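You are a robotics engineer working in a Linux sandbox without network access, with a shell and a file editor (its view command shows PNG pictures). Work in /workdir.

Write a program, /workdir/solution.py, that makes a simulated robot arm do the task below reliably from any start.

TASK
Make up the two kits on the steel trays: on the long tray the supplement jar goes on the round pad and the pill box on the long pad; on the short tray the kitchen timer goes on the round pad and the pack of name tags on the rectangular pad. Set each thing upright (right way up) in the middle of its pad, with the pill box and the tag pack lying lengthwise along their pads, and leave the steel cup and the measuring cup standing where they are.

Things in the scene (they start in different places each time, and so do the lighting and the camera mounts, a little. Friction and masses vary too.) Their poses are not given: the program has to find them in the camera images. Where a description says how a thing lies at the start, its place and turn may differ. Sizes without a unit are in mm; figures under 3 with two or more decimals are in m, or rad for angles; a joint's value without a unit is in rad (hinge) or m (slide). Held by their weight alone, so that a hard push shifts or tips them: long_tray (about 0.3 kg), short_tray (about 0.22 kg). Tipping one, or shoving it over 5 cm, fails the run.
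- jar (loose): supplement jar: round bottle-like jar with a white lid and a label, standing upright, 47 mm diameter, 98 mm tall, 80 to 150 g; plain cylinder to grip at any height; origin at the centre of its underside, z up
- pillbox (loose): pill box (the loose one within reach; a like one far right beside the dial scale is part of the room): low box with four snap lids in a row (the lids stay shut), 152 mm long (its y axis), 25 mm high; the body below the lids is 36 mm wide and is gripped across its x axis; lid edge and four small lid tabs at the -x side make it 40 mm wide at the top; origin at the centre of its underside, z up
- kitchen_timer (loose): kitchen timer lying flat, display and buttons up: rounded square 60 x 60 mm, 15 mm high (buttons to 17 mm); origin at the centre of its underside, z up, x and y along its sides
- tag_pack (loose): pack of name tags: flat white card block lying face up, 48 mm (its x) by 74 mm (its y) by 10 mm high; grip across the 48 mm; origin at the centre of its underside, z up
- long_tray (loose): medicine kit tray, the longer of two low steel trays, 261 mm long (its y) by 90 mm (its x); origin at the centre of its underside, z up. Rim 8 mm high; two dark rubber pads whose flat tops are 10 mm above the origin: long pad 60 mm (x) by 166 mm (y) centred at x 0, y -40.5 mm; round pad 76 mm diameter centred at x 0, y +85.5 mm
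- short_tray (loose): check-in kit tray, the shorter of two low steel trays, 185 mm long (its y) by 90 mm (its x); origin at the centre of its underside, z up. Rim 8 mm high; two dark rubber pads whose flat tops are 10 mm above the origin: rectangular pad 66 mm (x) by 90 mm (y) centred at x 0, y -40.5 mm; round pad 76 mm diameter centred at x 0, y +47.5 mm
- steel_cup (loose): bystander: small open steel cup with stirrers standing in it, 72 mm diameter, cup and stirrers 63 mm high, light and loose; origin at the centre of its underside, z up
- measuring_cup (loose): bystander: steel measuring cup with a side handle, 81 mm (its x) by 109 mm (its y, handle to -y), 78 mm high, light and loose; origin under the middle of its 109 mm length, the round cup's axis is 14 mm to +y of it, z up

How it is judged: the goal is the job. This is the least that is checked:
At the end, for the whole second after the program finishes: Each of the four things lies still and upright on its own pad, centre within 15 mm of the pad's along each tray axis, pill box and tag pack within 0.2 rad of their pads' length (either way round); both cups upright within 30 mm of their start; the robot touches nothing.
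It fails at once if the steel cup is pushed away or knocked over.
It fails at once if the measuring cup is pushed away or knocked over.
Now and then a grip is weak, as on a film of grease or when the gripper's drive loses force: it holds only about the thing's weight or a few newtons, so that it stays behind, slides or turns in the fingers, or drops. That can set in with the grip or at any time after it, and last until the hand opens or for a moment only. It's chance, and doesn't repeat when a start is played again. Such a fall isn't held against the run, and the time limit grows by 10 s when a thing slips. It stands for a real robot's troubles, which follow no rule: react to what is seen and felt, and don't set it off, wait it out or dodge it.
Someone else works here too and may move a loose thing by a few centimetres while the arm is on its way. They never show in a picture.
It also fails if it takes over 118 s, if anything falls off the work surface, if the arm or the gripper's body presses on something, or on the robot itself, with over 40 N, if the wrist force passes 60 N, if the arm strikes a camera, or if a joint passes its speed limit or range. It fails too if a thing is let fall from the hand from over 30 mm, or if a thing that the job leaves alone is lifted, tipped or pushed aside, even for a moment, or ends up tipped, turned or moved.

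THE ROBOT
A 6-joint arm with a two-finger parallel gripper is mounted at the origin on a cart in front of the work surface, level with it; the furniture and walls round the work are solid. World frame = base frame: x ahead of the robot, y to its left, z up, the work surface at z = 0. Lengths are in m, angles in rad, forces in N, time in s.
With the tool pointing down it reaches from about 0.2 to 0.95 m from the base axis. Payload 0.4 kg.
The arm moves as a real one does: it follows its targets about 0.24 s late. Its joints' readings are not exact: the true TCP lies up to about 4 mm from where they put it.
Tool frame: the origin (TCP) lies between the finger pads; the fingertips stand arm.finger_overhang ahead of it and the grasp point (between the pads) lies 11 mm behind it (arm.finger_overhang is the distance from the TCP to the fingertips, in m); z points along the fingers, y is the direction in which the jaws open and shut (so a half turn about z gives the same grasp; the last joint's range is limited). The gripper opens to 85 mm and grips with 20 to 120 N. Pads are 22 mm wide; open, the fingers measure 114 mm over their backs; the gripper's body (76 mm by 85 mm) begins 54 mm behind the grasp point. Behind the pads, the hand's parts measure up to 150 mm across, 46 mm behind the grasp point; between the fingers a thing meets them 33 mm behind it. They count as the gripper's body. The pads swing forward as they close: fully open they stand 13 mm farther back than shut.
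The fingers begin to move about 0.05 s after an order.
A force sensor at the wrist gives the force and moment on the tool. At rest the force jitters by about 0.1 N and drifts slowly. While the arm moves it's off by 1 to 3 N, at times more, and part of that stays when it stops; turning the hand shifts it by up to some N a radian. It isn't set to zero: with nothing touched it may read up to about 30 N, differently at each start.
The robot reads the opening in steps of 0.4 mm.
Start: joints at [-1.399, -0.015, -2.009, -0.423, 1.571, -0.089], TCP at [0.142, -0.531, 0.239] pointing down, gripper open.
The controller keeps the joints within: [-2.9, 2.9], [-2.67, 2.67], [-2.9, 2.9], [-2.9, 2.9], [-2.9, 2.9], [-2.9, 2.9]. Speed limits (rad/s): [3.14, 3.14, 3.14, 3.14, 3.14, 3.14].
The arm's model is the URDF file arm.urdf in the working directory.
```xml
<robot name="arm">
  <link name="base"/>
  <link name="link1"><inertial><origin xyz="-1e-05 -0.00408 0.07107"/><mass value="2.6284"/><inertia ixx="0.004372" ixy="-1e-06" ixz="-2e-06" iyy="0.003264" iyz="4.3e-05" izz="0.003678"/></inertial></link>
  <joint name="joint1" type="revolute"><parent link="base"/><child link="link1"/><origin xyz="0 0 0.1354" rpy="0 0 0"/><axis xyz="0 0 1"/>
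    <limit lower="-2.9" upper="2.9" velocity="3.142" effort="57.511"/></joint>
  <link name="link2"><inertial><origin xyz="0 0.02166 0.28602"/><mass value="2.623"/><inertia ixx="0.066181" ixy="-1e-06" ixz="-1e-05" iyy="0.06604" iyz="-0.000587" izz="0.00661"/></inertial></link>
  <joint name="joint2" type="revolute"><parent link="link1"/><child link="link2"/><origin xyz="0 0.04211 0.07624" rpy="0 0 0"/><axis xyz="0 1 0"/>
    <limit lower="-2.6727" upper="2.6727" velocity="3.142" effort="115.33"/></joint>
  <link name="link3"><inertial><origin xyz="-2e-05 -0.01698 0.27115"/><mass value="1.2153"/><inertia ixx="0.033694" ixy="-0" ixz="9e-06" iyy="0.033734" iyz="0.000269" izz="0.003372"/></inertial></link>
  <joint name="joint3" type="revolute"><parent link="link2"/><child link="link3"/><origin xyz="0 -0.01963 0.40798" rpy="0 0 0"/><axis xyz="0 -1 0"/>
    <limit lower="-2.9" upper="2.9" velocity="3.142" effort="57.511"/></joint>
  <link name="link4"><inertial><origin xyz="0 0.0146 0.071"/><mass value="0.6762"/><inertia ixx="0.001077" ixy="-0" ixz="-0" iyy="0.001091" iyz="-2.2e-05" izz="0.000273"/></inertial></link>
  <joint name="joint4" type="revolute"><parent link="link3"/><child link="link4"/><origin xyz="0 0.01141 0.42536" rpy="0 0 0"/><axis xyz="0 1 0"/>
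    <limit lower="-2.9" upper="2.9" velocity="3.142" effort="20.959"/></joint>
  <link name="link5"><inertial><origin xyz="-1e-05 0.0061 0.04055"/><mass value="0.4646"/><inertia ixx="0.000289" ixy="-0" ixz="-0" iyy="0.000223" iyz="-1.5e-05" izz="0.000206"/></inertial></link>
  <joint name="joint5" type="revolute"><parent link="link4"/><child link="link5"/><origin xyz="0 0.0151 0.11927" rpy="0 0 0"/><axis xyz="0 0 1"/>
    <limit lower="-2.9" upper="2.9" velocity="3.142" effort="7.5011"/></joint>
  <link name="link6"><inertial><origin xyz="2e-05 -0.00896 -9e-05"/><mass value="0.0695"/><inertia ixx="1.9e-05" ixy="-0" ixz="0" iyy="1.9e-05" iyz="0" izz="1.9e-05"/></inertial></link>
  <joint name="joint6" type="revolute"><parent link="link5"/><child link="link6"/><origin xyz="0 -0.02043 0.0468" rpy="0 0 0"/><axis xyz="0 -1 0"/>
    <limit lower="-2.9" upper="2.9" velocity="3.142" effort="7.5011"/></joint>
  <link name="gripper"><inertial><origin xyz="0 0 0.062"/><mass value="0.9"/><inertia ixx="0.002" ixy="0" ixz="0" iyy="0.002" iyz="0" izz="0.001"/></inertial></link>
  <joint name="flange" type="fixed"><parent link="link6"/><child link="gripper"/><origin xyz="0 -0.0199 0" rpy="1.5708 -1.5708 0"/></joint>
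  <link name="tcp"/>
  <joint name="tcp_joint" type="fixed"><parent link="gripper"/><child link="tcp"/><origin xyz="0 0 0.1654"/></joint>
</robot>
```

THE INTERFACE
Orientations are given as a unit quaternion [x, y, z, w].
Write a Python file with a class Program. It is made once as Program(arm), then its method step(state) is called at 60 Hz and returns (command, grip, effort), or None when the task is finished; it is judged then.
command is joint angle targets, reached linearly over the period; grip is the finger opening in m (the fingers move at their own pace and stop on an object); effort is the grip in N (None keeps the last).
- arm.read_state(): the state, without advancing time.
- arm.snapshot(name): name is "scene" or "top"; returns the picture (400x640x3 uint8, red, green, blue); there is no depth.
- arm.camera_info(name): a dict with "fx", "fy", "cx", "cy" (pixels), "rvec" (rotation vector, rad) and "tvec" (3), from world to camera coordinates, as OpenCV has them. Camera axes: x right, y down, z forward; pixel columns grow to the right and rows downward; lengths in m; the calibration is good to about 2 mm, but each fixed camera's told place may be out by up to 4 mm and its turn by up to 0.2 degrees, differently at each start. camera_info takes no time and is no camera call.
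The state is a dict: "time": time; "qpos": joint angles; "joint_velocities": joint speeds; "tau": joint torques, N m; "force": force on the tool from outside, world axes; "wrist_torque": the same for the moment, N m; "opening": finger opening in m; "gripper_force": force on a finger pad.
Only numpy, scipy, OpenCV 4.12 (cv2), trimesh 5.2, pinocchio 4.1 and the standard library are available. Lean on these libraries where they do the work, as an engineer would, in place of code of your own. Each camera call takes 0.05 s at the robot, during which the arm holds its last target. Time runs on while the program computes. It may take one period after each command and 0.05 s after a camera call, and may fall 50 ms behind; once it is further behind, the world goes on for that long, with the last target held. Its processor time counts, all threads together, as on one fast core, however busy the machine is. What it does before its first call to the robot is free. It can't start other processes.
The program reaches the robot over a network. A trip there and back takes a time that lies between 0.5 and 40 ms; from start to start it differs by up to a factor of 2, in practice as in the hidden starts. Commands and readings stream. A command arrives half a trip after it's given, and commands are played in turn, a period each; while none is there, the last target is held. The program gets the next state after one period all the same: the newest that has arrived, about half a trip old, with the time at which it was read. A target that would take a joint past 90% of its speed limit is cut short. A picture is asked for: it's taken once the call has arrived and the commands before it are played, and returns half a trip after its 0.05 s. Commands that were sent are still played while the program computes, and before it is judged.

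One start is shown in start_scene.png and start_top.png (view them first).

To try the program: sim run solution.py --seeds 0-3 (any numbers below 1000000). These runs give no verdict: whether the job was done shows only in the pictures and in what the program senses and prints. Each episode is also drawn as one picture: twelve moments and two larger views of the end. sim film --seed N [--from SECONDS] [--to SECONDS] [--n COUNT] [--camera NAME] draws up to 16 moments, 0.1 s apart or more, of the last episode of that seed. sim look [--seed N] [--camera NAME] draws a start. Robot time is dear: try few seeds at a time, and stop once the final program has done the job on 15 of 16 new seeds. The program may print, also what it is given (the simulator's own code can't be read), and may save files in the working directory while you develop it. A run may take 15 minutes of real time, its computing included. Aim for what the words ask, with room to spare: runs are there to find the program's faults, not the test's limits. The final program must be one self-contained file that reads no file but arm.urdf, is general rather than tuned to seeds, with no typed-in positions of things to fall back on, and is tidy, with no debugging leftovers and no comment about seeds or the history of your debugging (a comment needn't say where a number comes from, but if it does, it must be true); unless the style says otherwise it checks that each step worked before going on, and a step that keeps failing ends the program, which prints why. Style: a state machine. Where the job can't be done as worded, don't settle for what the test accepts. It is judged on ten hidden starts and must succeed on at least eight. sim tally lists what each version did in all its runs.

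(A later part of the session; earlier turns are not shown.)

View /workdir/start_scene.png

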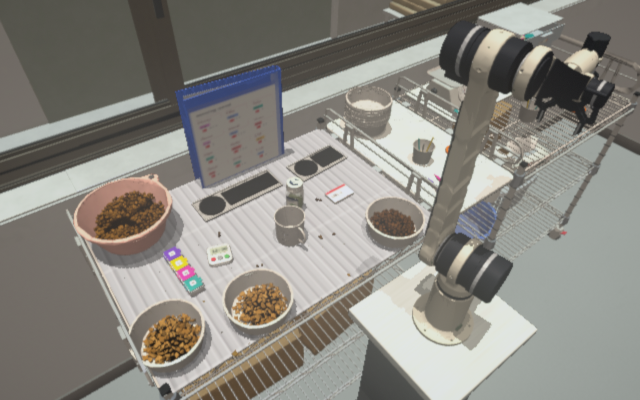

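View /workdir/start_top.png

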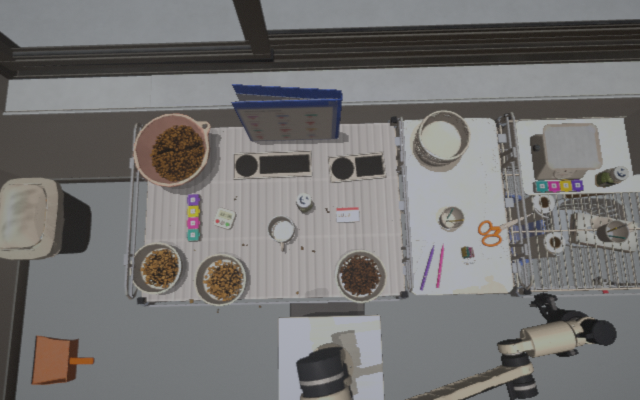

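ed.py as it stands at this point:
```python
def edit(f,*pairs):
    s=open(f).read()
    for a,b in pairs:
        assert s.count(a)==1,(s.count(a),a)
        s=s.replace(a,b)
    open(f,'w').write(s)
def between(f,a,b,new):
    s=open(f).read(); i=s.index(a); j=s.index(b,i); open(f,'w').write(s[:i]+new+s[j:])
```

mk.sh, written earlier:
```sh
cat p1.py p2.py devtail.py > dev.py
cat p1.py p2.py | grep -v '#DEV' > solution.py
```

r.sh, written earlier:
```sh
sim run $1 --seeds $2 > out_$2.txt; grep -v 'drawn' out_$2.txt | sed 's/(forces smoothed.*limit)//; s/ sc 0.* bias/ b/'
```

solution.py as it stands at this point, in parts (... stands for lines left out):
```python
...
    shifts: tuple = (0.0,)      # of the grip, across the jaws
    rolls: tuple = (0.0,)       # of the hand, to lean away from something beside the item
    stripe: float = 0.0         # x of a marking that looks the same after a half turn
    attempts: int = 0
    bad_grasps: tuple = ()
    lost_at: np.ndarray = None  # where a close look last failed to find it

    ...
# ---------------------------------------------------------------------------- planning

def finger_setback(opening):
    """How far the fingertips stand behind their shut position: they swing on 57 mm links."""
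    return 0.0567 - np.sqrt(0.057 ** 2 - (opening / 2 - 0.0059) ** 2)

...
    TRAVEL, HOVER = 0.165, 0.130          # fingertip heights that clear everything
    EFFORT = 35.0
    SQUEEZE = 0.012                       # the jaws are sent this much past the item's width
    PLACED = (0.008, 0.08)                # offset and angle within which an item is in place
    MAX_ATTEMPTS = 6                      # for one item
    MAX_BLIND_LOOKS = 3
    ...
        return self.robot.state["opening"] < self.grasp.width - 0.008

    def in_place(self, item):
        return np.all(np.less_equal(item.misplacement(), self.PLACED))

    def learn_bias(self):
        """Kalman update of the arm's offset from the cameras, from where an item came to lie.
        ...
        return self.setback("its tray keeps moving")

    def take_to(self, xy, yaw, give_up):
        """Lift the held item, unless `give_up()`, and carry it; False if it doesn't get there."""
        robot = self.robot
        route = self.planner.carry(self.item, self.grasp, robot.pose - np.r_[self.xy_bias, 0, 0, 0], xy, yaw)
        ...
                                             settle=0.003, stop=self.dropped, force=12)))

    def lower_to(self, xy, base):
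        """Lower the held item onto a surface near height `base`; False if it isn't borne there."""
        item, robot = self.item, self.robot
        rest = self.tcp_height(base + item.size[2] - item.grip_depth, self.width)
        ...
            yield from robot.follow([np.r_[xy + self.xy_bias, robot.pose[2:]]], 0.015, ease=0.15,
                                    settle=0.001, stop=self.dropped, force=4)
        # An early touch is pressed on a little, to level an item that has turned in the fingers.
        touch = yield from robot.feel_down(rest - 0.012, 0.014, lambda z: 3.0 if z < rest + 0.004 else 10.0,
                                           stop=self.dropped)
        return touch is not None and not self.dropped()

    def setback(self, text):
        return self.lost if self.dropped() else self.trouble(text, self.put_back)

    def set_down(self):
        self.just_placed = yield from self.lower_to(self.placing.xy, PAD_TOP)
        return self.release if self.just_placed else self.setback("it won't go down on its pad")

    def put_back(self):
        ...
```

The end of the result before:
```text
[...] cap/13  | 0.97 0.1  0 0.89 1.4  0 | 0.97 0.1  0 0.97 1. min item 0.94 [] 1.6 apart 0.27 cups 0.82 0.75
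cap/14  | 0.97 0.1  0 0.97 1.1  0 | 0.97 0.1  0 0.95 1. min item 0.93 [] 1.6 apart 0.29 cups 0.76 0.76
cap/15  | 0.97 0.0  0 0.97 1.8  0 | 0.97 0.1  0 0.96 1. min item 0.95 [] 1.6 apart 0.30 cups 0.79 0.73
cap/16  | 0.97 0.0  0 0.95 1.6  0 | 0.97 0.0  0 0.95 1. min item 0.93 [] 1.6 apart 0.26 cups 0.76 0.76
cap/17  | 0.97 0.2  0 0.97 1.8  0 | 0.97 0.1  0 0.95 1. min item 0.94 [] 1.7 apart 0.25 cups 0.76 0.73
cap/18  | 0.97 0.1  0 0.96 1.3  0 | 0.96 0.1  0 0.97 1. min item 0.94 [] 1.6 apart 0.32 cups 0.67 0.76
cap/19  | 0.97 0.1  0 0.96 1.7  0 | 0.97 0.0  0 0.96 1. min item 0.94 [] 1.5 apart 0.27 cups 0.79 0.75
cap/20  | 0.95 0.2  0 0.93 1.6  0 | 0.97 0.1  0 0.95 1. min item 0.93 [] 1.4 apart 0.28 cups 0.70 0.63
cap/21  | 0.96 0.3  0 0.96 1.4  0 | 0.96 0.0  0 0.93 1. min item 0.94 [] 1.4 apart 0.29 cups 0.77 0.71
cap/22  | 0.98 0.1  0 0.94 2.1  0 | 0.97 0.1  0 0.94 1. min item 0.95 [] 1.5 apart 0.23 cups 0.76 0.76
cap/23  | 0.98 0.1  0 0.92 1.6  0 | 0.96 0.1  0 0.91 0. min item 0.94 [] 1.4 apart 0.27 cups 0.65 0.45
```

```bash
cd /workdir; sh r.sh dev.py 105-105 & sh r.sh dev.py 100-100; wait
```

```text
seed 105: ran (62.36 s, 1.88 s of it while the program computed)
  peaks : {'wrist_N': 18.31, 'joint_speed': 0.5}; upsets: ['pillbox was moved 29 mm at 26.9 s']
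  printed:
    tag 445984
         surv 1.6
        t=1.6 b [0. 0.] 0.0 [] -> timer
         appr 4.0(0.90) desc 3.5 grip 0.3(w59.1 F39 room32 sh0 r0.00) carr 2.9[WEAK 0.08-2.83] set_ 1.7[WEAK 0.13-1.68](dz0.3 room33) rele 0.3 with 2.3 surv 0.1
        t=16.8 b [0.  0.3] 1.5 [([-0.3, -0.4], 0.0)] -> tag pack
         appr 3.6(0.95) desc 3.2 grip 0.3(w46.7 F37 room77 sh0 r0.00) carr 3.8[WEAK 0.09-3.79] set_ 1.4[WEAK 0.13-1.37](dz0.4 room13) rele 0.2 with 2.4 surv 0.1
        t=31.8 b [-1.6  0.5] 1.4 [([2.6, -1.1], 0.01), ([-0.1, -0.6], 0.0)] -> jar
         appr 2.3(0.90) desc 2.5 grip 0.3(w45.1 F39 room64 sh0 r0.00) carr 3.6[WEAK 0.02-3.58] set_ 2.5[WEAK 0.13-2.43](dz0.9 room48) rele 0.3 with 2.5 surv 0.1
        t=45.9 b [-1.6  0.5] 1.4 [([2.6, -0.9], 0.01), ([-0.1, -0.6], 0.0), ([1.7, 0.9], 0.0)] -> pill box
      61.0 s  Done. tag pack 3 mm off centre; timer 1 mm off centre; pill box 7 mm off centre; jar 1 mm off centre
         appr 2.7(0.97) desc 2.2 grip 0.3(w36.3 F35 room7 sh-57 r0.25) carr 5.4[WEAK 0.15-5.43] set_ 1.6[WEAK 0.13-1.53](dz10.0 room25) rele 0.2 with 2.4 surv 0.2
        t=61.0 b [-1.6  0.5] 1.4 [([2.5, -1.2], 0.01), ([-0.1, -0.8], 0.0), ([6.7, 2.0], 0.07), ([1.4, 1.0], 0.0)] -> pill box
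1 run
seed 100: ran (60.47 s, 1.92 s of it while the program computed)
  peaks : {'wrist_N': 13.71, 'joint_speed': 0.59}
  printed:
    tag 395120
         surv 1.5
        t=1.5 b [0. 0.] 0.0 [] -> tag pack
         appr 3.3(0.95) desc 3.0 grip 0.3(w46.7 F37 room40 sh0 r0.00) carr 2.3[WEAK 0.17-2.27] set_ 1.4[WEAK 0.12-1.36](dz0.4 room55) rele 0.2 with 2.3 surv 0.1
        t=14.4 b [1.  0.6] 1.4 [([-0.8, -2.3], 0.0)] -> timer
         appr 3.6(0.94) desc 3.6 grip 0.3(w59.1 F38 room32 sh0 r0.00) carr 2.8[WEAK 0.09-2.82] set_ 1.6[WEAK 0.12-1.62](dz0.7 room17) rele 0.2 with 2.4 surv 0.1
        t=29.2 b [-0.2  3.2] 1.3 [([-0.5, -2.4], 0.0), ([0.4, -3.3], 0.0)] -> pill box
         appr 2.8(0.92) desc 2.2 grip 0.3(w35.1 F40 room45 sh0 r0.00) carr 5.0[WEAK 0.22-4.95] set_ 2.0[WEAK 0.12-2.03](dz0.4 room68) rele 0.2 with 2.5 surv 0.1
        t=44.3 b [-0.7  3.9] 1.3 [([-0.5, -2.4], 0.0), ([0.5, -3.3], 0.0), ([1.1, -1.2], 0.0)] -> jar
      59.1 s  Done. tag pack 2 mm off centre; timer 3 mm off centre; pill box 1 mm off centre; jar 2 mm off centre
         appr 2.4(0.75) desc 2.4 grip 0.3(w45.1 F39 room174 sh0 r0.00) carr 3.7[WEAK 0.02-3.70] set_ 3.1[WEAK 0.12-3.08](dz0.9 room25) rele 0.2 with 2.4 surv 0.1
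        t=59.1 b [-0.4  5.6] 1.3 [([-0.5, -2.4], 0.0), ([0.4, -3.3], 0.0), ([1.1, -1.3], 0.0), ([2.2, -2.2], 0.0)] -> jar
1 run
```

```bash
cd /workdir; sed -i 's/r\[13\]<12/r[14]<12/' devtail.py; python - <<'E'
from ed import *
edit('p2.py',
("""        touch = yield from robot.feel_down(rest - 0.012, 0.014, lambda z: 3.0 if z < rest + 0.004 else 10.0,
                                           stop=self.dropped)
        self.touch = None if touch is None else touch - rest  #DEV
        return touch is not None and not self.dropped()
""","""        # With a weak grip no touch is felt: the item stands and the fingers slide on down it.
        yield from robot.feel_down(rest - 0.012, 0.014, lambda z: 3.0 if z < rest + 0.004 else 10.0,
                                   stop=self.dropped)
        self.touch = robot.pose[2] - rest  #DEV
        return not self.dropped()
"""),
("False if it isn't borne there.","False if it doesn't get there."),
("PLACED = (0.008, 0.08)                #","PLACED = (0.006, 0.06)                #"),
("""        return np.all(np.less_equal(item.misplacement(), self.PLACED))
""","""        offset, angle = item.misplacement()
        return offset <= self.PLACED[0] + 0.7 * item.nudge and angle <= self.PLACED[1]
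"""),
("""    def set_down(self):
""","""    def set_down(self):
        self.item.nudge = np.linalg.norm(self.placing.centre - self.item.pad())
"""),
("they swing on 57 mm links","they swing as on 57 mm links"),
)
edit('p1.py',("    attempts: int = 0\n","    nudge: float = 0.0          # how far off centre it was last set down on purpose\n    attempts: int = 0\n"))
E
sh mk.sh; python -m pyflakes solution.py 2>&1 | head; awk 'length>115' solution.py; wc -l solution.py; sed -n '/^class Scene/,$p' solution.py | head -c 29000
```

```bash
cd /workdir; sed -n '/^class Program/,$p' solution.py
```

```text
            rings = seen[:, None, :2] / seen[:, None, 2:] + radii[:, None, None] * heading(np.arange(12) * np.pi / 6)
                  (joint[4], (0, -0.08, 0), (0, 0.02, 0), 0.038), (joint[4], (0, 0.015, 0), (0, 0.015, 0.15), 0.04),
1192 solution.py
class Scene:
    """Where the trays, the items and the cups are."""
    SURE, LIKELY = 0.85, 0.74   # correlations
    STILL_THERE = 0.55          # enough for a thing in poor sight that fits just where it was
    RIM_SURE = 0.35
    NEARBY = 0.07               # how far round its last place a thing is looked for first

    def __init__(self, arm):
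        self.cameras = {name: Camera(arm.camera_info(name)) for name in ("top", "scene")}
        self.trays = make_trays()
        self.items = make_items(*self.trays)
        self.cups = make_cups()
        self.views = []

    def known(self, *except_for):
        return [thing for thing in self.trays + self.items + self.cups
                if thing.xy is not None and thing not in except_for]

    def obstacles(self, *except_for):
        return np.vstack([FURNITURE] + [thing.capsules() for thing in self.known(*except_for)])

    def support(self, xy):
        return PAD_TOP if any(tray.xy is not None and tray.covers(xy) for tray in self.trays) else 0.0

    def _fit(self, thing, view, pose):
        """Fit a thing near a pose, on whatever is there: (correlation or None, pose, base)."""
        base = self.support(pose[:2]) if isinstance(thing, Item) else 0.0
        z = base + thing.size[2]
        return *view.fit(thing.face, pose, z, view.hidden(z, self.known(thing))), base

    def _search(self, thing, view, area, yaws):
        z = thing.base + thing.size[2]
        # The short tray looks much like a part of the long one.
        taken = self.known(thing, *self.items, *self.cups) if thing in self.trays else []
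        fits = [self._fit(thing, view, pose) for pose in view.search(thing.face, z, area, yaws, taken)]
        best = max(fits, key=lambda fit: fit[0] or 0)
        if isinstance(thing, Item) and thing.stripe:
            x, y, yaw = best[1]
            turned = np.r_[[x, y] + 2 * thing.stripe * heading(yaw), yaw + np.pi]
            if self._lettering(thing, view, turned) > self._lettering(thing, view, best[1]):
                best = self._fit(thing, view, turned)
        return best

    def _lettering(self, thing, view, pose):
        """How much darker the tag's lettering is than the blank card on both sides of it."""
        z = self.support(pose[:2]) + thing.size[2]
        grid = np.moveaxis(np.mgrid[-16:11:2, -8:31:2], 0, -1) / 1000
        spots = pose[:2] + grid @ turn(pose[2]).T
        if view.sample(view.hidden(z, self.known(thing)), spots, z).any():
            return 0.01  # can't tell: between what lettering and a blank surface give
        rows = view.sample(view.features[..., SPOTS], spots, z).reshape(grid.shape[:2]).mean(1)
        return rows[5:11].mean() - rows[:3].mean()

    def locate(self, thing, anywhere=False):
        """Update a tray or an item from the latest pictures; False if it has gone.

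        It is looked for where it was, then nearby, then (if asked) on the whole work area.
        If its last place is hidden, it is taken to be there still.
        """
        is_item = isinstance(thing, Item)
        step = min(0.3, 11 / thing.face.half)
        all_round = np.arange(0, 2 * np.pi, step)
        searches, fits = [], []
        if thing.xy is not None:
            for view in self.views:
                parallax = np.r_[thing.parallax if view is self.views[1] else (0, 0), 0]
                score, pose, base = self._fit(thing, view, np.r_[thing.xy, thing.yaw] + parallax)
                fits.append((score, pose - parallax, base))
            if not anywhere and all(fit[0] is None for fit in fits):
                return True
            searches.append((thing.xy + [[-self.NEARBY], [self.NEARBY]],
                             all_round if is_item else thing.yaw + step * np.arange(-4, 5)))
        stayed = any((score or 0) > self.STILL_THERE and not thing.moved_to(pose) for score, pose, _ in fits)
        if anywhere:
            searches.append((WORK_AREA, all_round))
        for (area, yaws), view in product(searches, self.views):
            if any((fit[0] or 0) > self.SURE for fit in fits):
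                break
            fits.append(self._search(thing, view, area, yaws))
        # The top camera comes first: it is hardly misled by a thing's height or tilt.
        score, pose, base = max(fits, key=lambda fit: min(fit[0] or 0, self.SURE))
        # A pen can pass for the tag pack's stripe, and a laden tray shows little of itself.
        strict = thing.stripe if is_item else not anywhere
        if (score or 0) < (self.SURE if strict else self.LIKELY):
            return stayed
        if anywhere or thing.moved_to(pose):
            thing.xy, thing.yaw, thing.base = pose[:2], wrap(pose[2]), base
            score, aslant, _ = self._fit(thing, self.views[1], pose)
            thing.parallax = aslant[:2] - thing.xy if (score or 0) > self.LIKELY else (0, 0)
        return True

    def register_cameras(self):
        """Correct both cameras, as little as their tolerances allow, so that they agree."""
        cameras, sights = [view.camera for view in self.views], []
        for thing in self.known(*self.cups):
            fits = [self._fit(thing, view, np.r_[thing.xy, thing.yaw]) for view in self.views]
            if all((fit[0] or 0) > self.LIKELY for fit in fits):
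                z = thing.base + thing.size[2]
                sights.append((z, [camera.pixels(fit[1][:2], z) for camera, fit in zip(cameras, fits)]))
        tolerance = np.repeat([np.radians(0.2), 0.004], 3) / 2

        def residuals(change):
            for camera, part in zip(cameras, change.reshape(2, 6)):
                camera.correct(part * tolerance)
            gaps = [cameras[0].on_plane(a, z) - cameras[1].on_plane(b, z) for z, (a, b) in sights]
            return np.r_[change, np.ravel(gaps) / 0.001]

        residuals(least_squares(residuals, np.zeros(12), max_nfev=6).x)

    def find_cups(self):
        """Find both cups by their rims, seen in both cameras; False if one isn't seen."""
        cell = 0.003
        maps = [np.mean([view.rim_scores(*cup.rim, WORK_AREA, cell) for view in self.views], 0)
                for cup in self.cups]
        rows, columns = np.minimum(*[m.shape for m in maps])
        places = WORK_AREA[0] + cell * np.moveaxis(np.mgrid[:rows, :columns], 0, -1)
        free = capsule_gaps(places, self.obstacles(*self.cups)).min(-1) > 0.02
        maps = [m[:rows, :columns] * free for m in maps]
        options = []
        for order in ((0, 1), (1, 0)):
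            found, allowed = {}, free
            for k in order:
                peak = np.unravel_index((maps[k] * allowed).argmax(), free.shape)
                found[k] = maps[k][peak], places[peak]
                allowed = np.linalg.norm(places - places[peak], axis=-1) > 0.06
            options.append([found[0], found[1]])
        best = max(options, key=lambda option: option[0][0] + option[1][0])
        for cup, (score, xy) in zip(self.cups, best):
            if score > self.RIM_SURE:
                cup.xy = xy
                cup.yaw = self._handle_direction(cup) if cup.handle else 0.0
        return all(score > self.RIM_SURE for score, _ in best)

    def track_cups(self):
        """Follow each cup from its last place, in the views in which the arm leaves it free."""
        cell, reach = 0.003, 18
        for cup in self.cups:
            views = [view for view in self.views
                     if view.sample(view.arm_mask, cup.outline(), cup.rim[1]).mean() < 0.2]
            if views:
                area = cup.xy + [[-reach * cell], [reach * cell]]
                scores = np.mean([view.rim_scores(*cup.rim, area, cell) for view in views], 0)
                xy = area[0] + cell * np.array(np.unravel_index(scores.argmax(), scores.shape))
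                staying = scores[reach - 1:reach + 2, reach - 1:reach + 2].max()
                if scores.max() > max(0.45, 1.6 * staying):
                    cup.xy = xy
                    if cup.handle and views == self.views:
                        cup.yaw = self._handle_direction(cup)

    def _handle_direction(self, cup):
        """The direction in which both cameras show a thin spoke beside the rim."""
        angles = np.arange(120) * np.pi / 60
        spokes = cup.xy + heading(angles)[:, None] * np.linspace(0.046, 0.060, 6)[:, None]
        strength = np.ones(len(angles))
        for view in self.views:
            bright = view.sample(view.features[..., BRIGHTNESS], spokes, 0.068).reshape(len(angles), -1)
            ridge = np.abs(gaussian_filter1d(bright.mean(1), 1, order=2, mode="wrap"))
            strength *= gaussian_filter1d(np.minimum(ridge, 0.03), 2, mode="wrap")
        return angles[strength.argmax()]


# ---------------------------------------------------------------------------- planning

def finger_setback(opening):
    """How far the fingertips stand behind their shut position: they swing as on 57 mm links."""
    return 0.0567 - np.sqrt(0.057 ** 2 - (opening / 2 - 0.0059) ** 2)


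def hand_discs(opening, roll=0.0):
    """The hand as upright discs (along the jaws, across, radius, height above the fingertips)."""
    side = np.array([[opening / 2 + 0.005, 0, 0.012, 0.0],
                     [opening / 2 + 0.015, 0, 0.019, 0.036],
                     [0.049, 0, 0.020, 0.060]])
    discs = np.r_[side, side * [-1, 1, 1, 1], [[0, 0, 0.046, 0.073 - finger_setback(opening)]]]
    if roll:
        discs = np.r_[discs, discs + [0, 0, 0, 0.03]]
        discs[:, [0, 3]] = discs[:, [0, 3]] @ turn(roll) + [0, roll_lift(roll)]
    return discs


def roll_lift(roll):
    """How much higher a leaning hand grips, to keep its lower finger off the table."""
    return 0.022 * abs(roll)


def wrist_angle(xy, yaw):
    """The last joint's angle, nearly, with the hand pointing down."""
    return np.arctan2(xy[1], xy[0]) - yaw - np.pi / 2


@dataclass
class Grasp:
    xy: np.ndarray
    yaw: float
    width: float                # of the item between the jaws
    opening: float
    shift: float                # of the hand from the item's centre, across the jaws
    item_yaw: float             # relative to the hand's
    roll: float
    room: float = 0.0           # sideways clearance of the hand
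    score: float = 0.0


@dataclass
class Placing:
    xy: np.ndarray              # of the hand
    yaw: float
    centre: np.ndarray          # of the item
    room: float
    score: float
    entry: np.ndarray = None    # where the hand comes down before it moves in sideways


class Planner:
    RELEASE_GAP = 0.014         # how much wider than the item the jaws open to let go
    WRIST_RANGE = 2.75
    CARRY_MARGIN = (0.009, 0.018)  # sideways: at the ends, where the hand is slow, and between
    CARRY_HEADROOM = 0.012

    def __init__(self, scene):
        self.scene = scene

    @staticmethod
    def gaps(xy, yaw, discs, obstacles):
        """Sideways gap from each disc to each obstacle at each pose: (..., discs, obstacles)."""
        yaw = np.asarray(yaw)[..., None]
        centres = (np.asarray(xy)[..., None, :] + discs[:, :1] * heading(yaw)
                   + discs[:, 1:2] * heading(yaw + np.pi / 2))
        return capsule_gaps(centres, obstacles) - discs[:, 2:3].astype(np.float32)

    def clearance(self, xy, yaw, tips, discs, obstacles):
        """The least sideways gap on a straight way down to the fingertip height `tips`."""
        level = tips + discs[:, 3:] < obstacles[:, 5] + 0.001 + 0.1 * discs[:, 3:].clip(0)
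        return np.where(level, self.gaps(xy, yaw, discs, obstacles), 1).min()

    @staticmethod
    def held_discs(item, grasp, bottom):
        """The held item as discs in the hand's frame, its underside `bottom` from the fingertips."""
        held = Thing(item.name, item.size, is_round=item.is_round,
                     xy=np.array([0, -grasp.shift]), yaw=grasp.item_yaw)
        count = 1 if item.is_round else int(np.ceil(item.size[1] / 0.035))
        return np.array([[*xy, capsule[4], bottom] for capsule in held.capsules()
                         for xy in np.linspace(capsule[:2], capsule[2:4], count)])

    def endangers_cup(self, item, grasp):
        cups = np.vstack([cup.capsules() for cup in self.scene.cups])
        tips = item.base + item.size[2] - item.grip_depth
        return self.clearance(grasp.xy, grasp.yaw, tips, hand_discs(grasp.opening, grasp.roll), cups) < 0

    def grasp(self, item):
        """The grasp with the most room, both where the item lies and on its pad."""
        obstacles = self.scene.obstacles(item)
        tips = item.base + item.size[2] - item.grip_depth
        options = []
        for angle, shift, roll, spare in product(item.jaw_angles, item.shifts, item.rolls, (0.025, 0.018, 0.013)):
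            yaw = item.yaw + angle
            yaw -= np.pi * np.round(-wrist_angle(item.xy, yaw) / np.pi)
            width = item.span(angle)
            grasp = Grasp(item.xy + shift * heading(yaw + np.pi / 2), yaw, width,
                          min(width + spare, MAX_OPENING), shift, item.yaw - yaw, roll)
            grasp.room = self.clearance(grasp.xy, yaw, tips, hand_discs(grasp.opening, roll), obstacles)
            grasp.score = (min(grasp.room, 0.02) + min(grasp.room, 0) - 0.2 * abs(shift) - 0.06 * abs(roll)
                           + 0.55 * (grasp.opening - width - 0.025))
            grasp.score -= 0.01 * sum(np.linalg.norm(bad.xy - grasp.xy) < 0.01
                                      and abs(wrap(bad.yaw - yaw, np.pi)) < 0.3 for bad in item.bad_grasps)
            grasp.score -= self.endangers_cup(item, grasp)
            options.append(grasp)
        options.sort(key=lambda grasp: -grasp.score)
        for grasp in options[:6]:
            grasp.score += self.placing(item, grasp).score
        return max(options[:6], key=lambda grasp: grasp.score)

    def placing(self, item, grasp):
        """How to set the held item down. It goes off centre only to keep off an obstacle."""
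        obstacles = self.scene.obstacles(item, *self.scene.trays)
        tips = item.size[2] - item.grip_depth
        opening = min(grasp.width + self.RELEASE_GAP, MAX_OPENING)
        discs = np.r_[hand_discs(opening), self.held_discs(item, grasp, -tips)]
        step = np.pi if item.lengthwise else np.pi / 6 if item.is_round else np.pi / 2
        least = 0 if item.is_round else wrap(item.tray.yaw - grasp.item_yaw - grasp.yaw, step)
        turns = [t for t in least + step * np.arange(-6, 7) if abs(t) < 3.2
                 and abs(wrist_angle(item.pad(), grasp.yaw + t)) < self.WRIST_RANGE]
        options = []
        for t, nudge in product(turns, ((0, 0), (0, 0.005), (0, -0.005), (0.005, 0), (-0.005, 0))):
            yaw = grasp.yaw + t
            centre = item.tray.world(np.add([0, item.pad_y], nudge))
            xy = centre + grasp.shift * heading(yaw + np.pi / 2)
            room = self.clearance(xy, yaw, PAD_TOP + tips, discs, obstacles)
            score = min(room, 0.006) + 0.1 * min(room, 0.03) - 0.6 * np.hypot(*nudge) - 0.001 * abs(t)
            options.append(Placing(xy, yaw, centre, room, score))
        best = max(options, key=lambda placing: placing.score)
        entries = best.xy + (0.013 if best.room < 0.009 else 0) * heading(np.arange(8) * np.pi / 4)
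        best.entry = max(entries, key=lambda xy: self.clearance(xy, best.yaw, PAD_TOP + tips, discs, obstacles))
        return best

    def carry(self, item, grasp, start, goal, goal_yaw):
        """A route (x, y, fingertip height, yaw) that goes round things rather than over them.

        It keeps low, so that a dropped item lands gently and knocks nothing over, yet
        leaves room for the item to slide right down to the fingertips. The jar shuns the
        trays most, as it topples when it lands on the edge of one.
        """
        obstacles = self.scene.obstacles(item, *self.scene.trays)
        walls = obstacles[:, 5] > 0.2
        trays = np.vstack([tray.capsules() for tray in self.scene.trays])
        held = self.held_discs(item, grasp, -item.size[2])
        discs = np.r_[held, hand_discs(grasp.width)]
        lowest = PAD_TOP + item.size[2] + 0.004
        needs = (obstacles[:, 5] + self.CARRY_HEADROOM - discs[:, 3:]).astype(np.float32) * ~walls

        def routes(bends, timing, count):
            u = np.linspace(0, 1, count)[:, None]
            xy = (start[:2] + u * (goal - start[:2]) + 3 * u * (1 - u)
                  * ((1 - u) * bends[:, None, 0] + u * bends[:, None, 1]))
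            share = np.clip((u.T - timing[:, :1]) / (timing[:, 1:] - timing[:, :1]), 0, 1)
            yaw = start[3] + share * (goal_yaw - start[3])
            gaps = self.gaps(xy, yaw, discs, obstacles)
            to_end = np.minimum(*[np.linalg.norm(xy - end, axis=-1) for end in (start[:2], goal)])
            margin = np.interp(to_end, (0, 0.08), self.CARRY_MARGIN)[..., None, None]
            tips = np.maximum(((gaps < margin) * needs).max((2, 3)), lowest)
            steps = np.linalg.norm(np.gradient(xy, axis=1), axis=-1)
            edge = np.minimum(xy - WORK_AREA[0], WORK_AREA[1] - xy).min(-1)
            squeeze = (0.02 - gaps[..., walls].min((2, 3))).clip(0) + (0.08 - edge).clip(0)
            over_things = gaps[:, :, :len(held)].min((2, 3)) < 0.005
            over_trays = self.gaps(xy, yaw, held, trays).min((2, 3)) < 0.01
            risk = 60 * (tips - lowest) + 6 * over_things + (10 if item.is_round else 2) * over_trays
            cost = ((steps * (1 + risk)).sum(1) + 8 * (tips.max(1) - lowest)
                    + 50 * (squeeze.max(1) + squeeze.mean(1)))
            return xy, yaw, tips, steps, cost

        pulls = np.r_[[[0, 0]], 0.1 * heading(np.arange(6) * np.pi / 3),
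                      0.24 * heading(np.arange(8) * np.pi / 4)]
        timings = [(0, 1)] if item.is_round else [(0, 1), (0, 0.5), (0.5, 1)]
        bends, timing = map(np.array, zip(*product(product(pulls, pulls), timings)))
        best = np.argsort(routes(bends, timing, 24)[-1])[:60]
        candidates = routes(bends[best], timing[best], 80)
        xy, yaw, tips, steps, _ = (values[candidates[-1].argmin()] for values in candidates)
        apart = np.abs(np.subtract.outer(np.cumsum(steps), np.cumsum(steps)))
        tips = (tips - (apart - 0.015).clip(0)).max(1)  # rise early and come down late
        return np.c_[xy, tips, yaw]


# ---------------------------------------------------------------------------- the robot

class Robot:
    """Motions are generators that yield once per control period."""
    TURN_SPEED = 1.6

    def __init__(self):
        self.model = pin.buildModelFromUrdf("arm.urdf")
        self.data = self.model.createData()
        self.tcp = self.model.getFrameId("tcp")
        self.state = self.joints = self.pose = None
        self.grip = MAX_OPENING

    def update(self, state):
        self.state = state
        if self.joints is None:
            self.joints = np.array(state["qpos"], float)
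            frame = self.frame(self.joints)
            yaw = np.arctan2(frame.rotation[1, 1], frame.rotation[0, 1])
            yaw += 2 * np.pi * np.round((wrist_angle(frame.translation, yaw) - self.joints[5]) / (2 * np.pi))
            self.pose = np.r_[frame.translation, yaw, 0]

    def frame(self, joints):
        pin.framesForwardKinematics(self.model, self.data, np.asarray(joints, float))
        return self.data.oMf[self.tcp].copy()

    def position(self):
        return self.frame(self.state["qpos"]).translation

    def links(self):
        """The arm and the hand as capsules (ends, radius), for what they hide from the cameras."""
        tool = self.frame(self.state["qpos"])
        joint, opening = self.data.oMi, self.state["opening"]
        shapes = [(joint[2], (0, -0.10, 0), (0, 0.08, 0), 0.06), (joint[2], (0, 0.05, 0), (0, 0.05, 0.41), 0.045),
                  (joint[3], (0, -0.09, 0), (0, 0.08, 0), 0.06), (joint[3], (0, -0.03, 0), (0, -0.03, 0.43), 0.04),
                  (joint[4], (0, -0.08, 0), (0, 0.02, 0), 0.038), (joint[4], (0, 0.015, 0), (0, 0.015, 0.15), 0.04),
                  (tool, (0, 0, -0.23), (0, 0, -0.09), 0.042)]
        tip = 0.008 - finger_setback(opening)
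        for side in (-1, 1):
            pad, knuckle = side * (opening / 2 + 0.006), side * (opening / 2 + 0.018)
            shapes += [(tool, (0, pad, tip - 0.008), (0, pad, tip - 0.04), 0.013),
                       (tool, (0, knuckle, tip - 0.052), (0, side * 0.05, -0.1), 0.02)]
        return [(np.array([frame.act(np.array(end, float)) for end in ends]), radius)
                for frame, *ends, radius in shapes]

    def aim(self, pose):
        """Set the joint targets for a tool pose close to the last one."""
        rotation = pin.rpy.rpyToMatrix(np.pi, pose[4], pose[3]) @ pin.rpy.rpyToMatrix(0, 0, -np.pi / 2)
        for _ in range(3):
            frame = self.frame(self.joints)
            error = np.r_[pose[:3] - frame.translation, pin.log3(rotation @ frame.rotation.T)]
            jacobian = pin.computeFrameJacobian(self.model, self.data, self.joints, self.tcp,
                                                pin.LOCAL_WORLD_ALIGNED)
            self.joints = self.joints + jacobian.T @ np.linalg.solve(
                jacobian @ jacobian.T + 1e-6 * np.eye(6), error)
        self.pose = np.array(pose, float)

    def above(self, z):
        return np.r_[self.pose[:2], z, self.pose[3:]]

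    def wait(self, seconds):
        for _ in range(round(seconds / PERIOD)):
            yield

    def follow(self, waypoints, speed, climb=None, ease=0.35, settle=0.002, stop=None, force=20.0):
        """Go smoothly through the waypoints and wait until within `settle` of the last.

        Halts and returns False on meeting `force`, or as soon as `stop()` is true.
        """
        path = np.vstack([self.pose, waypoints])
        moves = np.diff(path, axis=0)
        rates = [speed, speed, climb or speed, self.TURN_SPEED, self.TURN_SPEED / 3]
        times = np.r_[0, np.cumsum(np.linalg.norm(moves / rates, axis=1) + 1e-6)]
        window = np.hanning(round(ease / PERIOD) + 2)
        ticks = np.arange(-len(window) + 2, times[-1] / PERIOD + len(window)) * PERIOD
        poses = np.array([np.convolve(np.interp(ticks, times, column), window / window.sum(), "valid")
                          for column in path.T]).T
        unloaded = np.array(self.state["force"])
        for tick in range(len(poses) + 45):
            if tick < len(poses):
                self.aim(poses[tick])
            elif np.linalg.norm(self.position() - self.pose[:3]) < settle:
                break
            yield
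            if np.linalg.norm(self.state["force"] - unloaded) > force or (stop and stop()):
                yield from self._halt(np.linalg.norm(self.state["force"] - unloaded) > force)
                return False
        return True

    def _halt(self, touching):
        """Stop: on contact where the arm is, otherwise where it has been sent."""
        if touching:
            sent = self.frame(self.joints)
            self.joints = np.array(self.state["qpos"], float)
            frame = self.frame(self.joints)
            lag = pin.log3(frame.rotation @ sent.rotation.T)
            self.pose = np.r_[frame.translation, self.pose[3] + lag[2],
                              self.pose[4] + lag[:2] @ heading(self.pose[3] + np.pi / 2)]
        yield from self.wait(0.3)

    def feel_down(self, z, speed, force, stop=None):
        """Creep down to z. Returns the height at which `force(height)` was met, or None."""
        unloaded = np.array(self.state["force"])
        late = 0
        while late < 18 and not (stop and stop()):
            late += self.pose[2] <= z
            self.aim(self.above(max(z, self.pose[2] - speed * PERIOD)))
            yield
            height = self.position()[2]
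            if self.state["force"][2] - unloaded[2] > force(height):
                self.aim(self.above(height + 0.0003))
                yield from self.wait(0.15)
                return height
        return None

    def set_jaws(self, opening):
        """Move the fingers and wait until they have stopped."""
        self.grip = min(opening, MAX_OPENING)
        readings = []
        while len(readings) < 14 or (np.ptp(readings[-6:]) > 0.0005 and len(readings) < 90):
            yield
            readings.append(self.state["opening"])


# ---------------------------------------------------------------------------- the job

class Program:
    """A state machine. Each state is a generator that returns the next state, or None to end.

    survey -> approach -> descend -> grip -> carry -> set_down -> release -> withdraw -> survey

    A step that goes wrong leads to `withdraw` (by way of `put_back` if something is held),
    and the next survey decides afresh what is left to do.
    """
    PARK = np.array([0.24, -0.21, 0.24])  # out of both cameras' sight of the work
    TRAVEL, HOVER = 0.165, 0.130          # fingertip heights that clear everything
    EFFORT = 35.0
    SQUEEZE = 0.012                       # the jaws are sent this much past the item's width
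    PLACED = (0.006, 0.06)                # offset and angle within which an item is in place
    MAX_ATTEMPTS = 6                      # for one item
    MAX_BLIND_LOOKS = 3
    TRIP_TIME = 13.0                      # the least that moving an item takes

    def __init__(self, arm):
        self.arm = arm
        self.robot = Robot()
        self.scene = Scene(arm)
        self.planner = Planner(self.scene)
        self.item = self.grasp = self.placing = None
        self.width = 0.0                  # the opening with the item in the hand
        self.just_placed = False
        self.xy_bias = np.zeros(2)        # the arm's coordinates less the cameras'
        self.xy_doubt = 0.004 ** 2 * np.eye(2)
        self.z_bias = 0.0                 # the table's height by the arm's readings
        self.deadline = TIME_LIMIT
        self.machine = self.run()

    def step(self, state):
        self.robot.update(state)
        try:
            next(self.machine)
        except StopIteration:
            return None
        return self.robot.joints, self.robot.grip, self.EFFORT

    def run(self):
        state = self.survey
        while state:
            state = yield from state()

    # ------------------------------------------------------------------------ helpers

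    def say(self, text):
        print(f"{self.robot.state['time']:6.1f} s  {text}")

    def trouble(self, text, then):
        self.say(f"{self.item.name}: {text}")
        return then

    def look(self):
        """Take both pictures. Yields first so that the joint readings are current."""
        yield
        links = self.robot.links()
        if self.item and self.item.xy is None and self.grasp:
            pose, (width, length, height) = self.robot.pose, self.item.size
            along = np.r_[heading(pose[3] + np.pi / 2), 0]
            middle = self.robot.position() - self.grasp.shift * along + [0, 0, self.item.grip_depth - height / 2]
            half = along * (length - width / 2) / 2 if length > height else np.array([0, 0, height / 2])
            links.append((np.array([middle - half, middle + half]), 0.7 * width))
        pictures = {name: self.arm.snapshot(name) for name in self.scene.cameras}
        self.scene.views = [View(self.scene.cameras[name], rgb, links) for name, rgb in pictures.items()]

    def tcp_height(self, tips, opening):
        return tips + self.arm.finger_overhang - finger_setback(opening) + self.z_bias

    def tool_pose(self, xy, tips, yaw, opening, roll=0.0):
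        return np.r_[xy + self.xy_bias, self.tcp_height(tips + roll_lift(roll), opening), yaw, roll]

    def travel(self, goal, settle):
        """Go up, across and down to a pose with the hand empty."""
        robot = self.robot
        if np.linalg.norm(goal[:2] - robot.pose[:2]) < 0.06 and robot.pose[2] > self.HOVER - 0.01:
            path = [goal]
        else:
            path = [robot.above(max(robot.pose[2], self.TRAVEL)),
                    np.r_[goal[:2], max(goal[2], self.TRAVEL), goal[3:]], goal]
        return (yield from robot.follow(path, 0.5, climb=0.22, settle=settle))

    def sink_speed(self):
        """Slow enough to stop on contact where the hand may brush something."""
        return 0.13 if self.grasp.room > 0.004 else 0.025

    def weak_grip(self):
        return self.robot.state["gripper_force"] < self.EFFORT / 3

    def dropped(self):
        return self.robot.state["opening"] < self.grasp.width - 0.008

    def in_place(self, item):
        offset, angle = item.misplacement()
        return offset <= self.PLACED[0] + 0.7 * item.nudge and angle <= self.PLACED[1]

    def learn_bias(self):
        """Kalman update of the arm's offset from the cameras, from where an item came to lie.

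        The jaws centre an item along their own axis; an error across them is carried along.
        """
        effect = np.outer(heading(self.placing.yaw + np.pi / 2), heading(self.grasp.yaw + np.pi / 2)) - np.eye(2)
        error = se
```

```text
class Program:
    """A state machine. Each state is a generator that returns the next state, or None to end.

    survey -> approach -> descend -> grip -> carry -> set_down -> release -> withdraw -> survey

    A step that goes wrong leads to `withdraw` (by way of `put_back` if something is held),
    and the next survey decides afresh what is left to do.
    """
    PARK = np.array([0.24, -0.21, 0.24])  # out of both cameras' sight of the work
    TRAVEL, HOVER = 0.165, 0.130          # fingertip heights that clear everything
    EFFORT = 35.0
    SQUEEZE = 0.012                       # the jaws are sent this much past the item's width
    PLACED = (0.006, 0.06)                # offset and angle within which an item is in place
    MAX_ATTEMPTS = 6                      # for one item
    MAX_BLIND_LOOKS = 3
    TRIP_TIME = 13.0                      # the least that moving an item takes

    def __init__(self, arm):
        self.arm = arm
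        self.robot = Robot()
        self.scene = Scene(arm)
        self.planner = Planner(self.scene)
        self.item = self.grasp = self.placing = None
        self.width = 0.0                  # the opening with the item in the hand
        self.just_placed = False
        self.xy_bias = np.zeros(2)        # the arm's coordinates less the cameras'
        self.xy_doubt = 0.004 ** 2 * np.eye(2)
        self.z_bias = 0.0                 # the table's height by the arm's readings
        self.deadline = TIME_LIMIT
        self.machine = self.run()

    def step(self, state):
        self.robot.update(state)
        try:
            next(self.machine)
        except StopIteration:
            return None
        return self.robot.joints, self.robot.grip, self.EFFORT

    def run(self):
        state = self.survey
        while state:
            state = yield from state()

    # ------------------------------------------------------------------------ helpers

    def say(self, text):
        print(f"{self.robot.state['time']:6.1f} s  {text}")

    def trouble(self, text, then):
        self.say(f"{self.item.name}: {text}")
        return then

    def look(self):
        """Take both pictures. Yields first so that the joint readings are current."""
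        yield
        links = self.robot.links()
        if self.item and self.item.xy is None and self.grasp:
            pose, (width, length, height) = self.robot.pose, self.item.size
            along = np.r_[heading(pose[3] + np.pi / 2), 0]
            middle = self.robot.position() - self.grasp.shift * along + [0, 0, self.item.grip_depth - height / 2]
            half = along * (length - width / 2) / 2 if length > height else np.array([0, 0, height / 2])
            links.append((np.array([middle - half, middle + half]), 0.7 * width))
        pictures = {name: self.arm.snapshot(name) for name in self.scene.cameras}
        self.scene.views = [View(self.scene.cameras[name], rgb, links) for name, rgb in pictures.items()]

    def tcp_height(self, tips, opening):
        return tips + self.arm.finger_overhang - finger_setback(opening) + self.z_bias

    def tool_pose(self, xy, tips, yaw, opening, roll=0.0):
        return np.r_[xy + self.xy_bias, self.tcp_height(tips + roll_lift(roll), opening), yaw, roll]

    def travel(self, goal, settle):
        """Go up, across and down to a pose with the hand empty."""
        robot = self.robot
        if np.linalg.norm(goal[:2] - robot.pose[:2]) < 0.06 and robot.pose[2] > self.HOVER - 0.01:
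            path = [goal]
        else:
            path = [robot.above(max(robot.pose[2], self.TRAVEL)),
                    np.r_[goal[:2], max(goal[2], self.TRAVEL), goal[3:]], goal]
        return (yield from robot.follow(path, 0.5, climb=0.22, settle=settle))

    def sink_speed(self):
        """Slow enough to stop on contact where the hand may brush something."""
        return 0.13 if self.grasp.room > 0.004 else 0.025

    def weak_grip(self):
        return self.robot.state["gripper_force"] < self.EFFORT / 3

    def dropped(self):
        return self.robot.state["opening"] < self.grasp.width - 0.008

    def in_place(self, item):
        offset, angle = item.misplacement()
        return offset <= self.PLACED[0] + 0.7 * item.nudge and angle <= self.PLACED[1]

    def learn_bias(self):
        """Kalman update of the arm's offset from the cameras, from where an item came to lie.

        The jaws centre an item along their own axis; an error across them is carried along.
        """
        effect = np.outer(heading(self.placing.yaw + np.pi / 2), heading(self.grasp.yaw + np.pi / 2)) - np.eye(2)
        error = self.item.xy - self.placing.centre
        weight = np.linalg.inv(effect @ self.xy_doubt @ effect.T + 0.002 ** 2 * np.eye(2))
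        if error @ weight @ error < 12:  # otherwise it slipped or was moved
            gain = self.xy_doubt @ effect.T @ weight
            self.xy_bias = self.xy_bias + gain @ error
            self.xy_doubt = (np.eye(2) - gain @ effect) @ self.xy_doubt + 0.0015 ** 2 * np.eye(2)

    def find_everything(self):
        """Bring the scene up to date from clear pictures; returns the names of what is missing."""
        scene = self.scene
        if any(tray.xy is None for tray in scene.trays):
            if not all([scene.locate(tray, anywhere=True) for tray in scene.trays]):
                return ["trays"]
            for item in scene.items:
                scene.locate(item, anywhere=True)
            scene.register_cameras()
            for tray in scene.trays:
                scene.locate(tray, anywhere=True)
        missing = [item.name for item in scene.items if not scene.locate(item, anywhere=True)]
        for tray in scene.trays:  # after the items, which hide parts of them
            scene.locate(tray)
        if all(cup.xy is not None for cup in scene.cups):
            scene.track_cups()
        elif not scene.find_cups():
            missing.append("cups")
        return missing

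    # ------------------------------------------------------------------------ states

    def survey(self):
        """See where everything is, and choose the next item or finish."""
        for _ in range(self.MAX_BLIND_LOOKS):
            yield from self.look()
            missing = self.find_everything()
            if not missing:
                break
            yield from self.park()
        else:
            self.say("Stopped: can't find the " + ", ".join(missing))
            return None
        if self.just_placed and not self.grasp.roll:
            self.learn_bias()
        self.just_placed = False
        yield
        waiting = [item for item in self.scene.items if not self.in_place(item)]
        if not waiting:
            self.say("Done. " + "; ".join(
                f"{item.name} {1000 * item.misplacement()[0]:.0f} mm off centre" for item in self.scene.items))
            return None
        grasps = {item: self.planner.grasp(item) for item in waiting}
        # The first in the list that has room enough, or else the one with the most.
        self.item = max(waiting, key=lambda item: min(grasps[item].score, 0.018))
        self.grasp = grasps[self.item]
        self.item.attempts += 1
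        if self.item.attempts > self.MAX_ATTEMPTS:
            return self.trouble(f"Stopped: not in place after {self.MAX_ATTEMPTS} attempts", None)
        if self.planner.endangers_cup(self.item, self.grasp):
            return self.trouble("Stopped: it can't be gripped without touching a cup", None)
        if self.planner.placing(self.item, self.grasp).room < -0.012:
            return self.trouble("Stopped: its pad is blocked", None)
        if self.robot.state["time"] > self.deadline - self.TRIP_TIME:
            return self.trouble("Stopped: no time left to put it in place", None)
        return self.approach

    def approach(self):
        """Come down over the item in two stages, checking at each that nothing has been moved."""
        item, scene, robot = self.item, self.scene, self.robot
        top = item.base + item.size[2]
        heights = [max(self.HOVER, top + 0.05), top + 0.028]
        stage = 0
        for _ in range(6):
            robot.grip = self.grasp.opening
            grasp = self.grasp
            goal = self.tool_pose(grasp.xy, heights[stage], grasp.yaw, grasp.opening, grasp.roll)
            arrived = yield from (robot.follow([goal], self.sink_speed(), settle=0.004, force=8) if stage
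                                  else self.travel(goal, 0.005))
            if not arrived:
                return self.trouble("met something on the way", self.withdraw)
            before = [thing.xy for thing in scene.known()]
            yield from self.look()
            # If the survey has since found it in that same place, it just can't be seen from here.
            poor_sight = item.lost_at is not None and not item.moved_to(item.lost_at)
            if not scene.locate(item) and not poor_sight:
                item.lost_at = np.r_[item.xy, item.yaw]
                return self.trouble("no longer where it was", self.withdraw)
            for other in scene.known(item, *scene.cups):
                scene.locate(other)
            scene.track_cups()
            moved = [thing.name for thing, xy in zip(scene.known(), before) if thing.xy is not xy]
            if moved:
                self.say("moved: " + ", ".join(moved))
                self.grasp = self.planner.grasp(item)
                if self.planner.endangers_cup(item, self.grasp):
                    return self.withdraw
                new = self.grasp
                if not np.allclose(goal, self.tool_pose(new.xy, heights[stage], new.yaw, new.opening, new.roll)):
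                    clear = robot.above(self.tcp_height(heights[0], grasp.opening))
                    yield from robot.follow([clear], 0.15, settle=0.01)
                    stage = 0
                    continue
            stage += 1
            if stage == len(heights):
                return self.descend
        return self.trouble("keeps moving", self.withdraw)

    def descend(self):
        """Feel the fingers down round the item; if one lands on it, try a little to each side."""
        item, robot, grasp = self.item, self.robot, self.grasp
        for side in (0, 0.005, -0.005):
            aside = side * heading(grasp.yaw)
            ready = self.tool_pose(grasp.xy + aside, item.base + item.size[2] + 0.005,
                                   grasp.yaw, grasp.opening, grasp.roll)
            path = [robot.above(ready[2]), ready] if side else [ready]
            if not (yield from robot.follow(path, 0.03, climb=min(0.08, self.sink_speed()), ease=0.2,
                                            force=45 if side else 6)):
                return self.trouble("met something above it", self.withdraw)
            if (yield from self.reach_round()):
                self.xy_bias = self.xy_bias + aside / 2
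                return self.grip
            if grasp.room < 0.007:
                break
        item.bad_grasps += (grasp,)
        return self.trouble("the fingers can't get down round it", self.withdraw)

    def reach_round(self):
        """Creep down to the gripping height; False if something is in the way.

        For a thin item on the table, that height is measured by touching the table.
        """
        item, robot, grasp = self.item, self.robot, self.grasp
        top = item.base + item.size[2]
        tips = top - item.grip_depth + roll_lift(grasp.roll)
        thin = tips < 0.005
        table = self.tcp_height(0, grasp.opening)
        touch = yield from robot.feel_down(table - 0.007 if thin else self.tcp_height(tips, grasp.width),
                                           0.012 if thin else 0.018, lambda z: 3.0)
        if touch is None:
            return not thin
        if thin and abs(touch - table + self.z_bias) < 0.0065:
            self.z_bias += touch - table
        else:  # a finger is on something, such as a tray's rim: grip above that
            tips = max(tips, touch - table + 0.0015)
        return tips < top - 0.003 and (yield from robot.follow(
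            [robot.above(self.tcp_height(tips, grasp.width))], 0.05, ease=0.1, settle=0.001, force=45))

    def grip(self):
        item, robot = self.item, self.robot
        yield from robot.set_jaws(self.grasp.width - self.SQUEEZE)
        self.width = robot.state["opening"]
        if abs(self.width - self.grasp.width) > 0.006:
            item.bad_grasps += (self.grasp,)
            yield from robot.set_jaws(self.grasp.opening)
            return self.trouble(f"the jaws closed to {1000 * self.width:.0f} mm", self.withdraw)
        item.xy = None
        return self.carry

    def carry(self):
        """Lift the item and take it over its pad, following the tray if that has been moved."""
        item = self.item
        for _ in range(3):
            self.placing = self.planner.placing(item, self.grasp)
            if not (yield from self.take_to(self.placing.entry, self.placing.yaw, self.weak_grip)):
                return self.setback("the grip is weak" if self.weak_grip() else "met something on the way")
            before = item.tray.xy
            yield from self.look()
            self.scene.locate(item.tray)
            if item.tray.xy is before:
                return self.set_down
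            self.say("moved: " + item.tray.name)
        return self.setback("its tray keeps moving")

    def take_to(self, xy, yaw, give_up):
        """Lift the held item, unless `give_up()`, and carry it; False if it doesn't get there."""
        robot = self.robot
        route = self.planner.carry(self.item, self.grasp, robot.pose - np.r_[self.xy_bias, 0, 0, 0], xy, yaw)
        path = [self.tool_pose(point[:2], point[2], point[3], self.width) for point in route]
        lifted = robot.above(path[0][2] + 2 * roll_lift(robot.pose[4]))  # a leaning hand straightens up after
        yield
        return ((yield from robot.follow([lifted], 0.1, ease=0.25, settle=0.006, stop=give_up))
                and (yield from robot.follow(path, 0.18 if self.item.is_round else 0.28, climb=0.18, ease=0.5,
                                             settle=0.003, stop=self.dropped, force=12)))

    def lower_to(self, xy, base):
        """Lower the held item onto a surface near height `base`; False if it doesn't get there."""
        item, robot = self.item, self.robot
        rest = self.tcp_height(base + item.size[2] - item.grip_depth, self.width)
        slid = rest + item.grip_depth + 0.003  # it can hang no lower than the fingertips
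        if robot.pose[2] > slid + 0.003:
            if not (yield from robot.follow([robot.above(slid)], 0.09, ease=0.25, stop=self.dropped, force=6)):
                return False
        if np.linalg.norm(xy + self.xy_bias - robot.pose[:2]) > 0.002:
            yield from robot.follow([np.r_[xy + self.xy_bias, robot.pose[2:]]], 0.015, ease=0.15,
                                    settle=0.001, stop=self.dropped, force=4)
        # An early touch is pressed on a little, to level an item that has turned in the fingers.
        # With a weak grip no touch is felt: the item stands and the fingers slide on down it.
        yield from robot.feel_down(rest - 0.012, 0.014, lambda z: 3.0 if z < rest + 0.004 else 10.0,
                                   stop=self.dropped)
        return not self.dropped()

    def setback(self, text):
        return self.lost if self.dropped() else self.trouble(text, self.put_back)

    def set_down(self):
        self.item.nudge = np.linalg.norm(self.placing.centre - self.item.pad())
        self.just_placed = yield from self.lower_to(self.placing.xy, PAD_TOP)
        return self.release if self.just_placed else self.setback("it won't go down on its pad")

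    def put_back(self):
        """Set the held item down where it was picked up."""
        grasp = self.grasp
        there = np.linalg.norm(grasp.xy + self.xy_bias - self.robot.pose[:2]) < 0.01
        if there or (yield from self.take_to(grasp.xy, grasp.yaw, self.dropped)):
            if (yield from self.lower_to(grasp.xy, self.item.base)):
                return self.release
        return self.lost if self.dropped() else self.trouble("Stopped: it can't be set down safely", None)

    def lost(self):
        self.deadline += 10
        return self.trouble("slipped out of the fingers", (yield from self.release()))

    def release(self):
        item, robot = self.item, self.robot
        yield from robot.set_jaws(self.width + Planner.RELEASE_GAP)
        item.xy = robot.pose[:2] - self.xy_bias - self.grasp.shift * heading(robot.pose[3] + np.pi / 2)
        item.yaw = robot.pose[3] + self.grasp.item_yaw
        item.base = self.scene.support(item.xy)
        return self.withdraw

    def park(self):
        yaw = self.robot.pose[3]
        yaw += wrist_angle(self.PARK, yaw) - np.clip(wrist_angle(self.PARK, yaw), -1.6, 1.6)
        return (yield from self.travel(np.r_[self.PARK, yaw, 0], 0.03))

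    def withdraw(self):
        """Rise clear of the item and go out of the cameras' way."""
        robot = self.robot
        clear = self.tcp_height(self.item.base + self.item.size[2] + 0.01, robot.grip)
        if robot.pose[2] < clear:
            yield from robot.follow([robot.above(clear)], 0.08, ease=0.15, settle=1.0, force=45)
        if (yield from self.park()) or (yield from self.park()):
            return self.survey
        return self.trouble("Stopped: the arm can't get clear", None)
```

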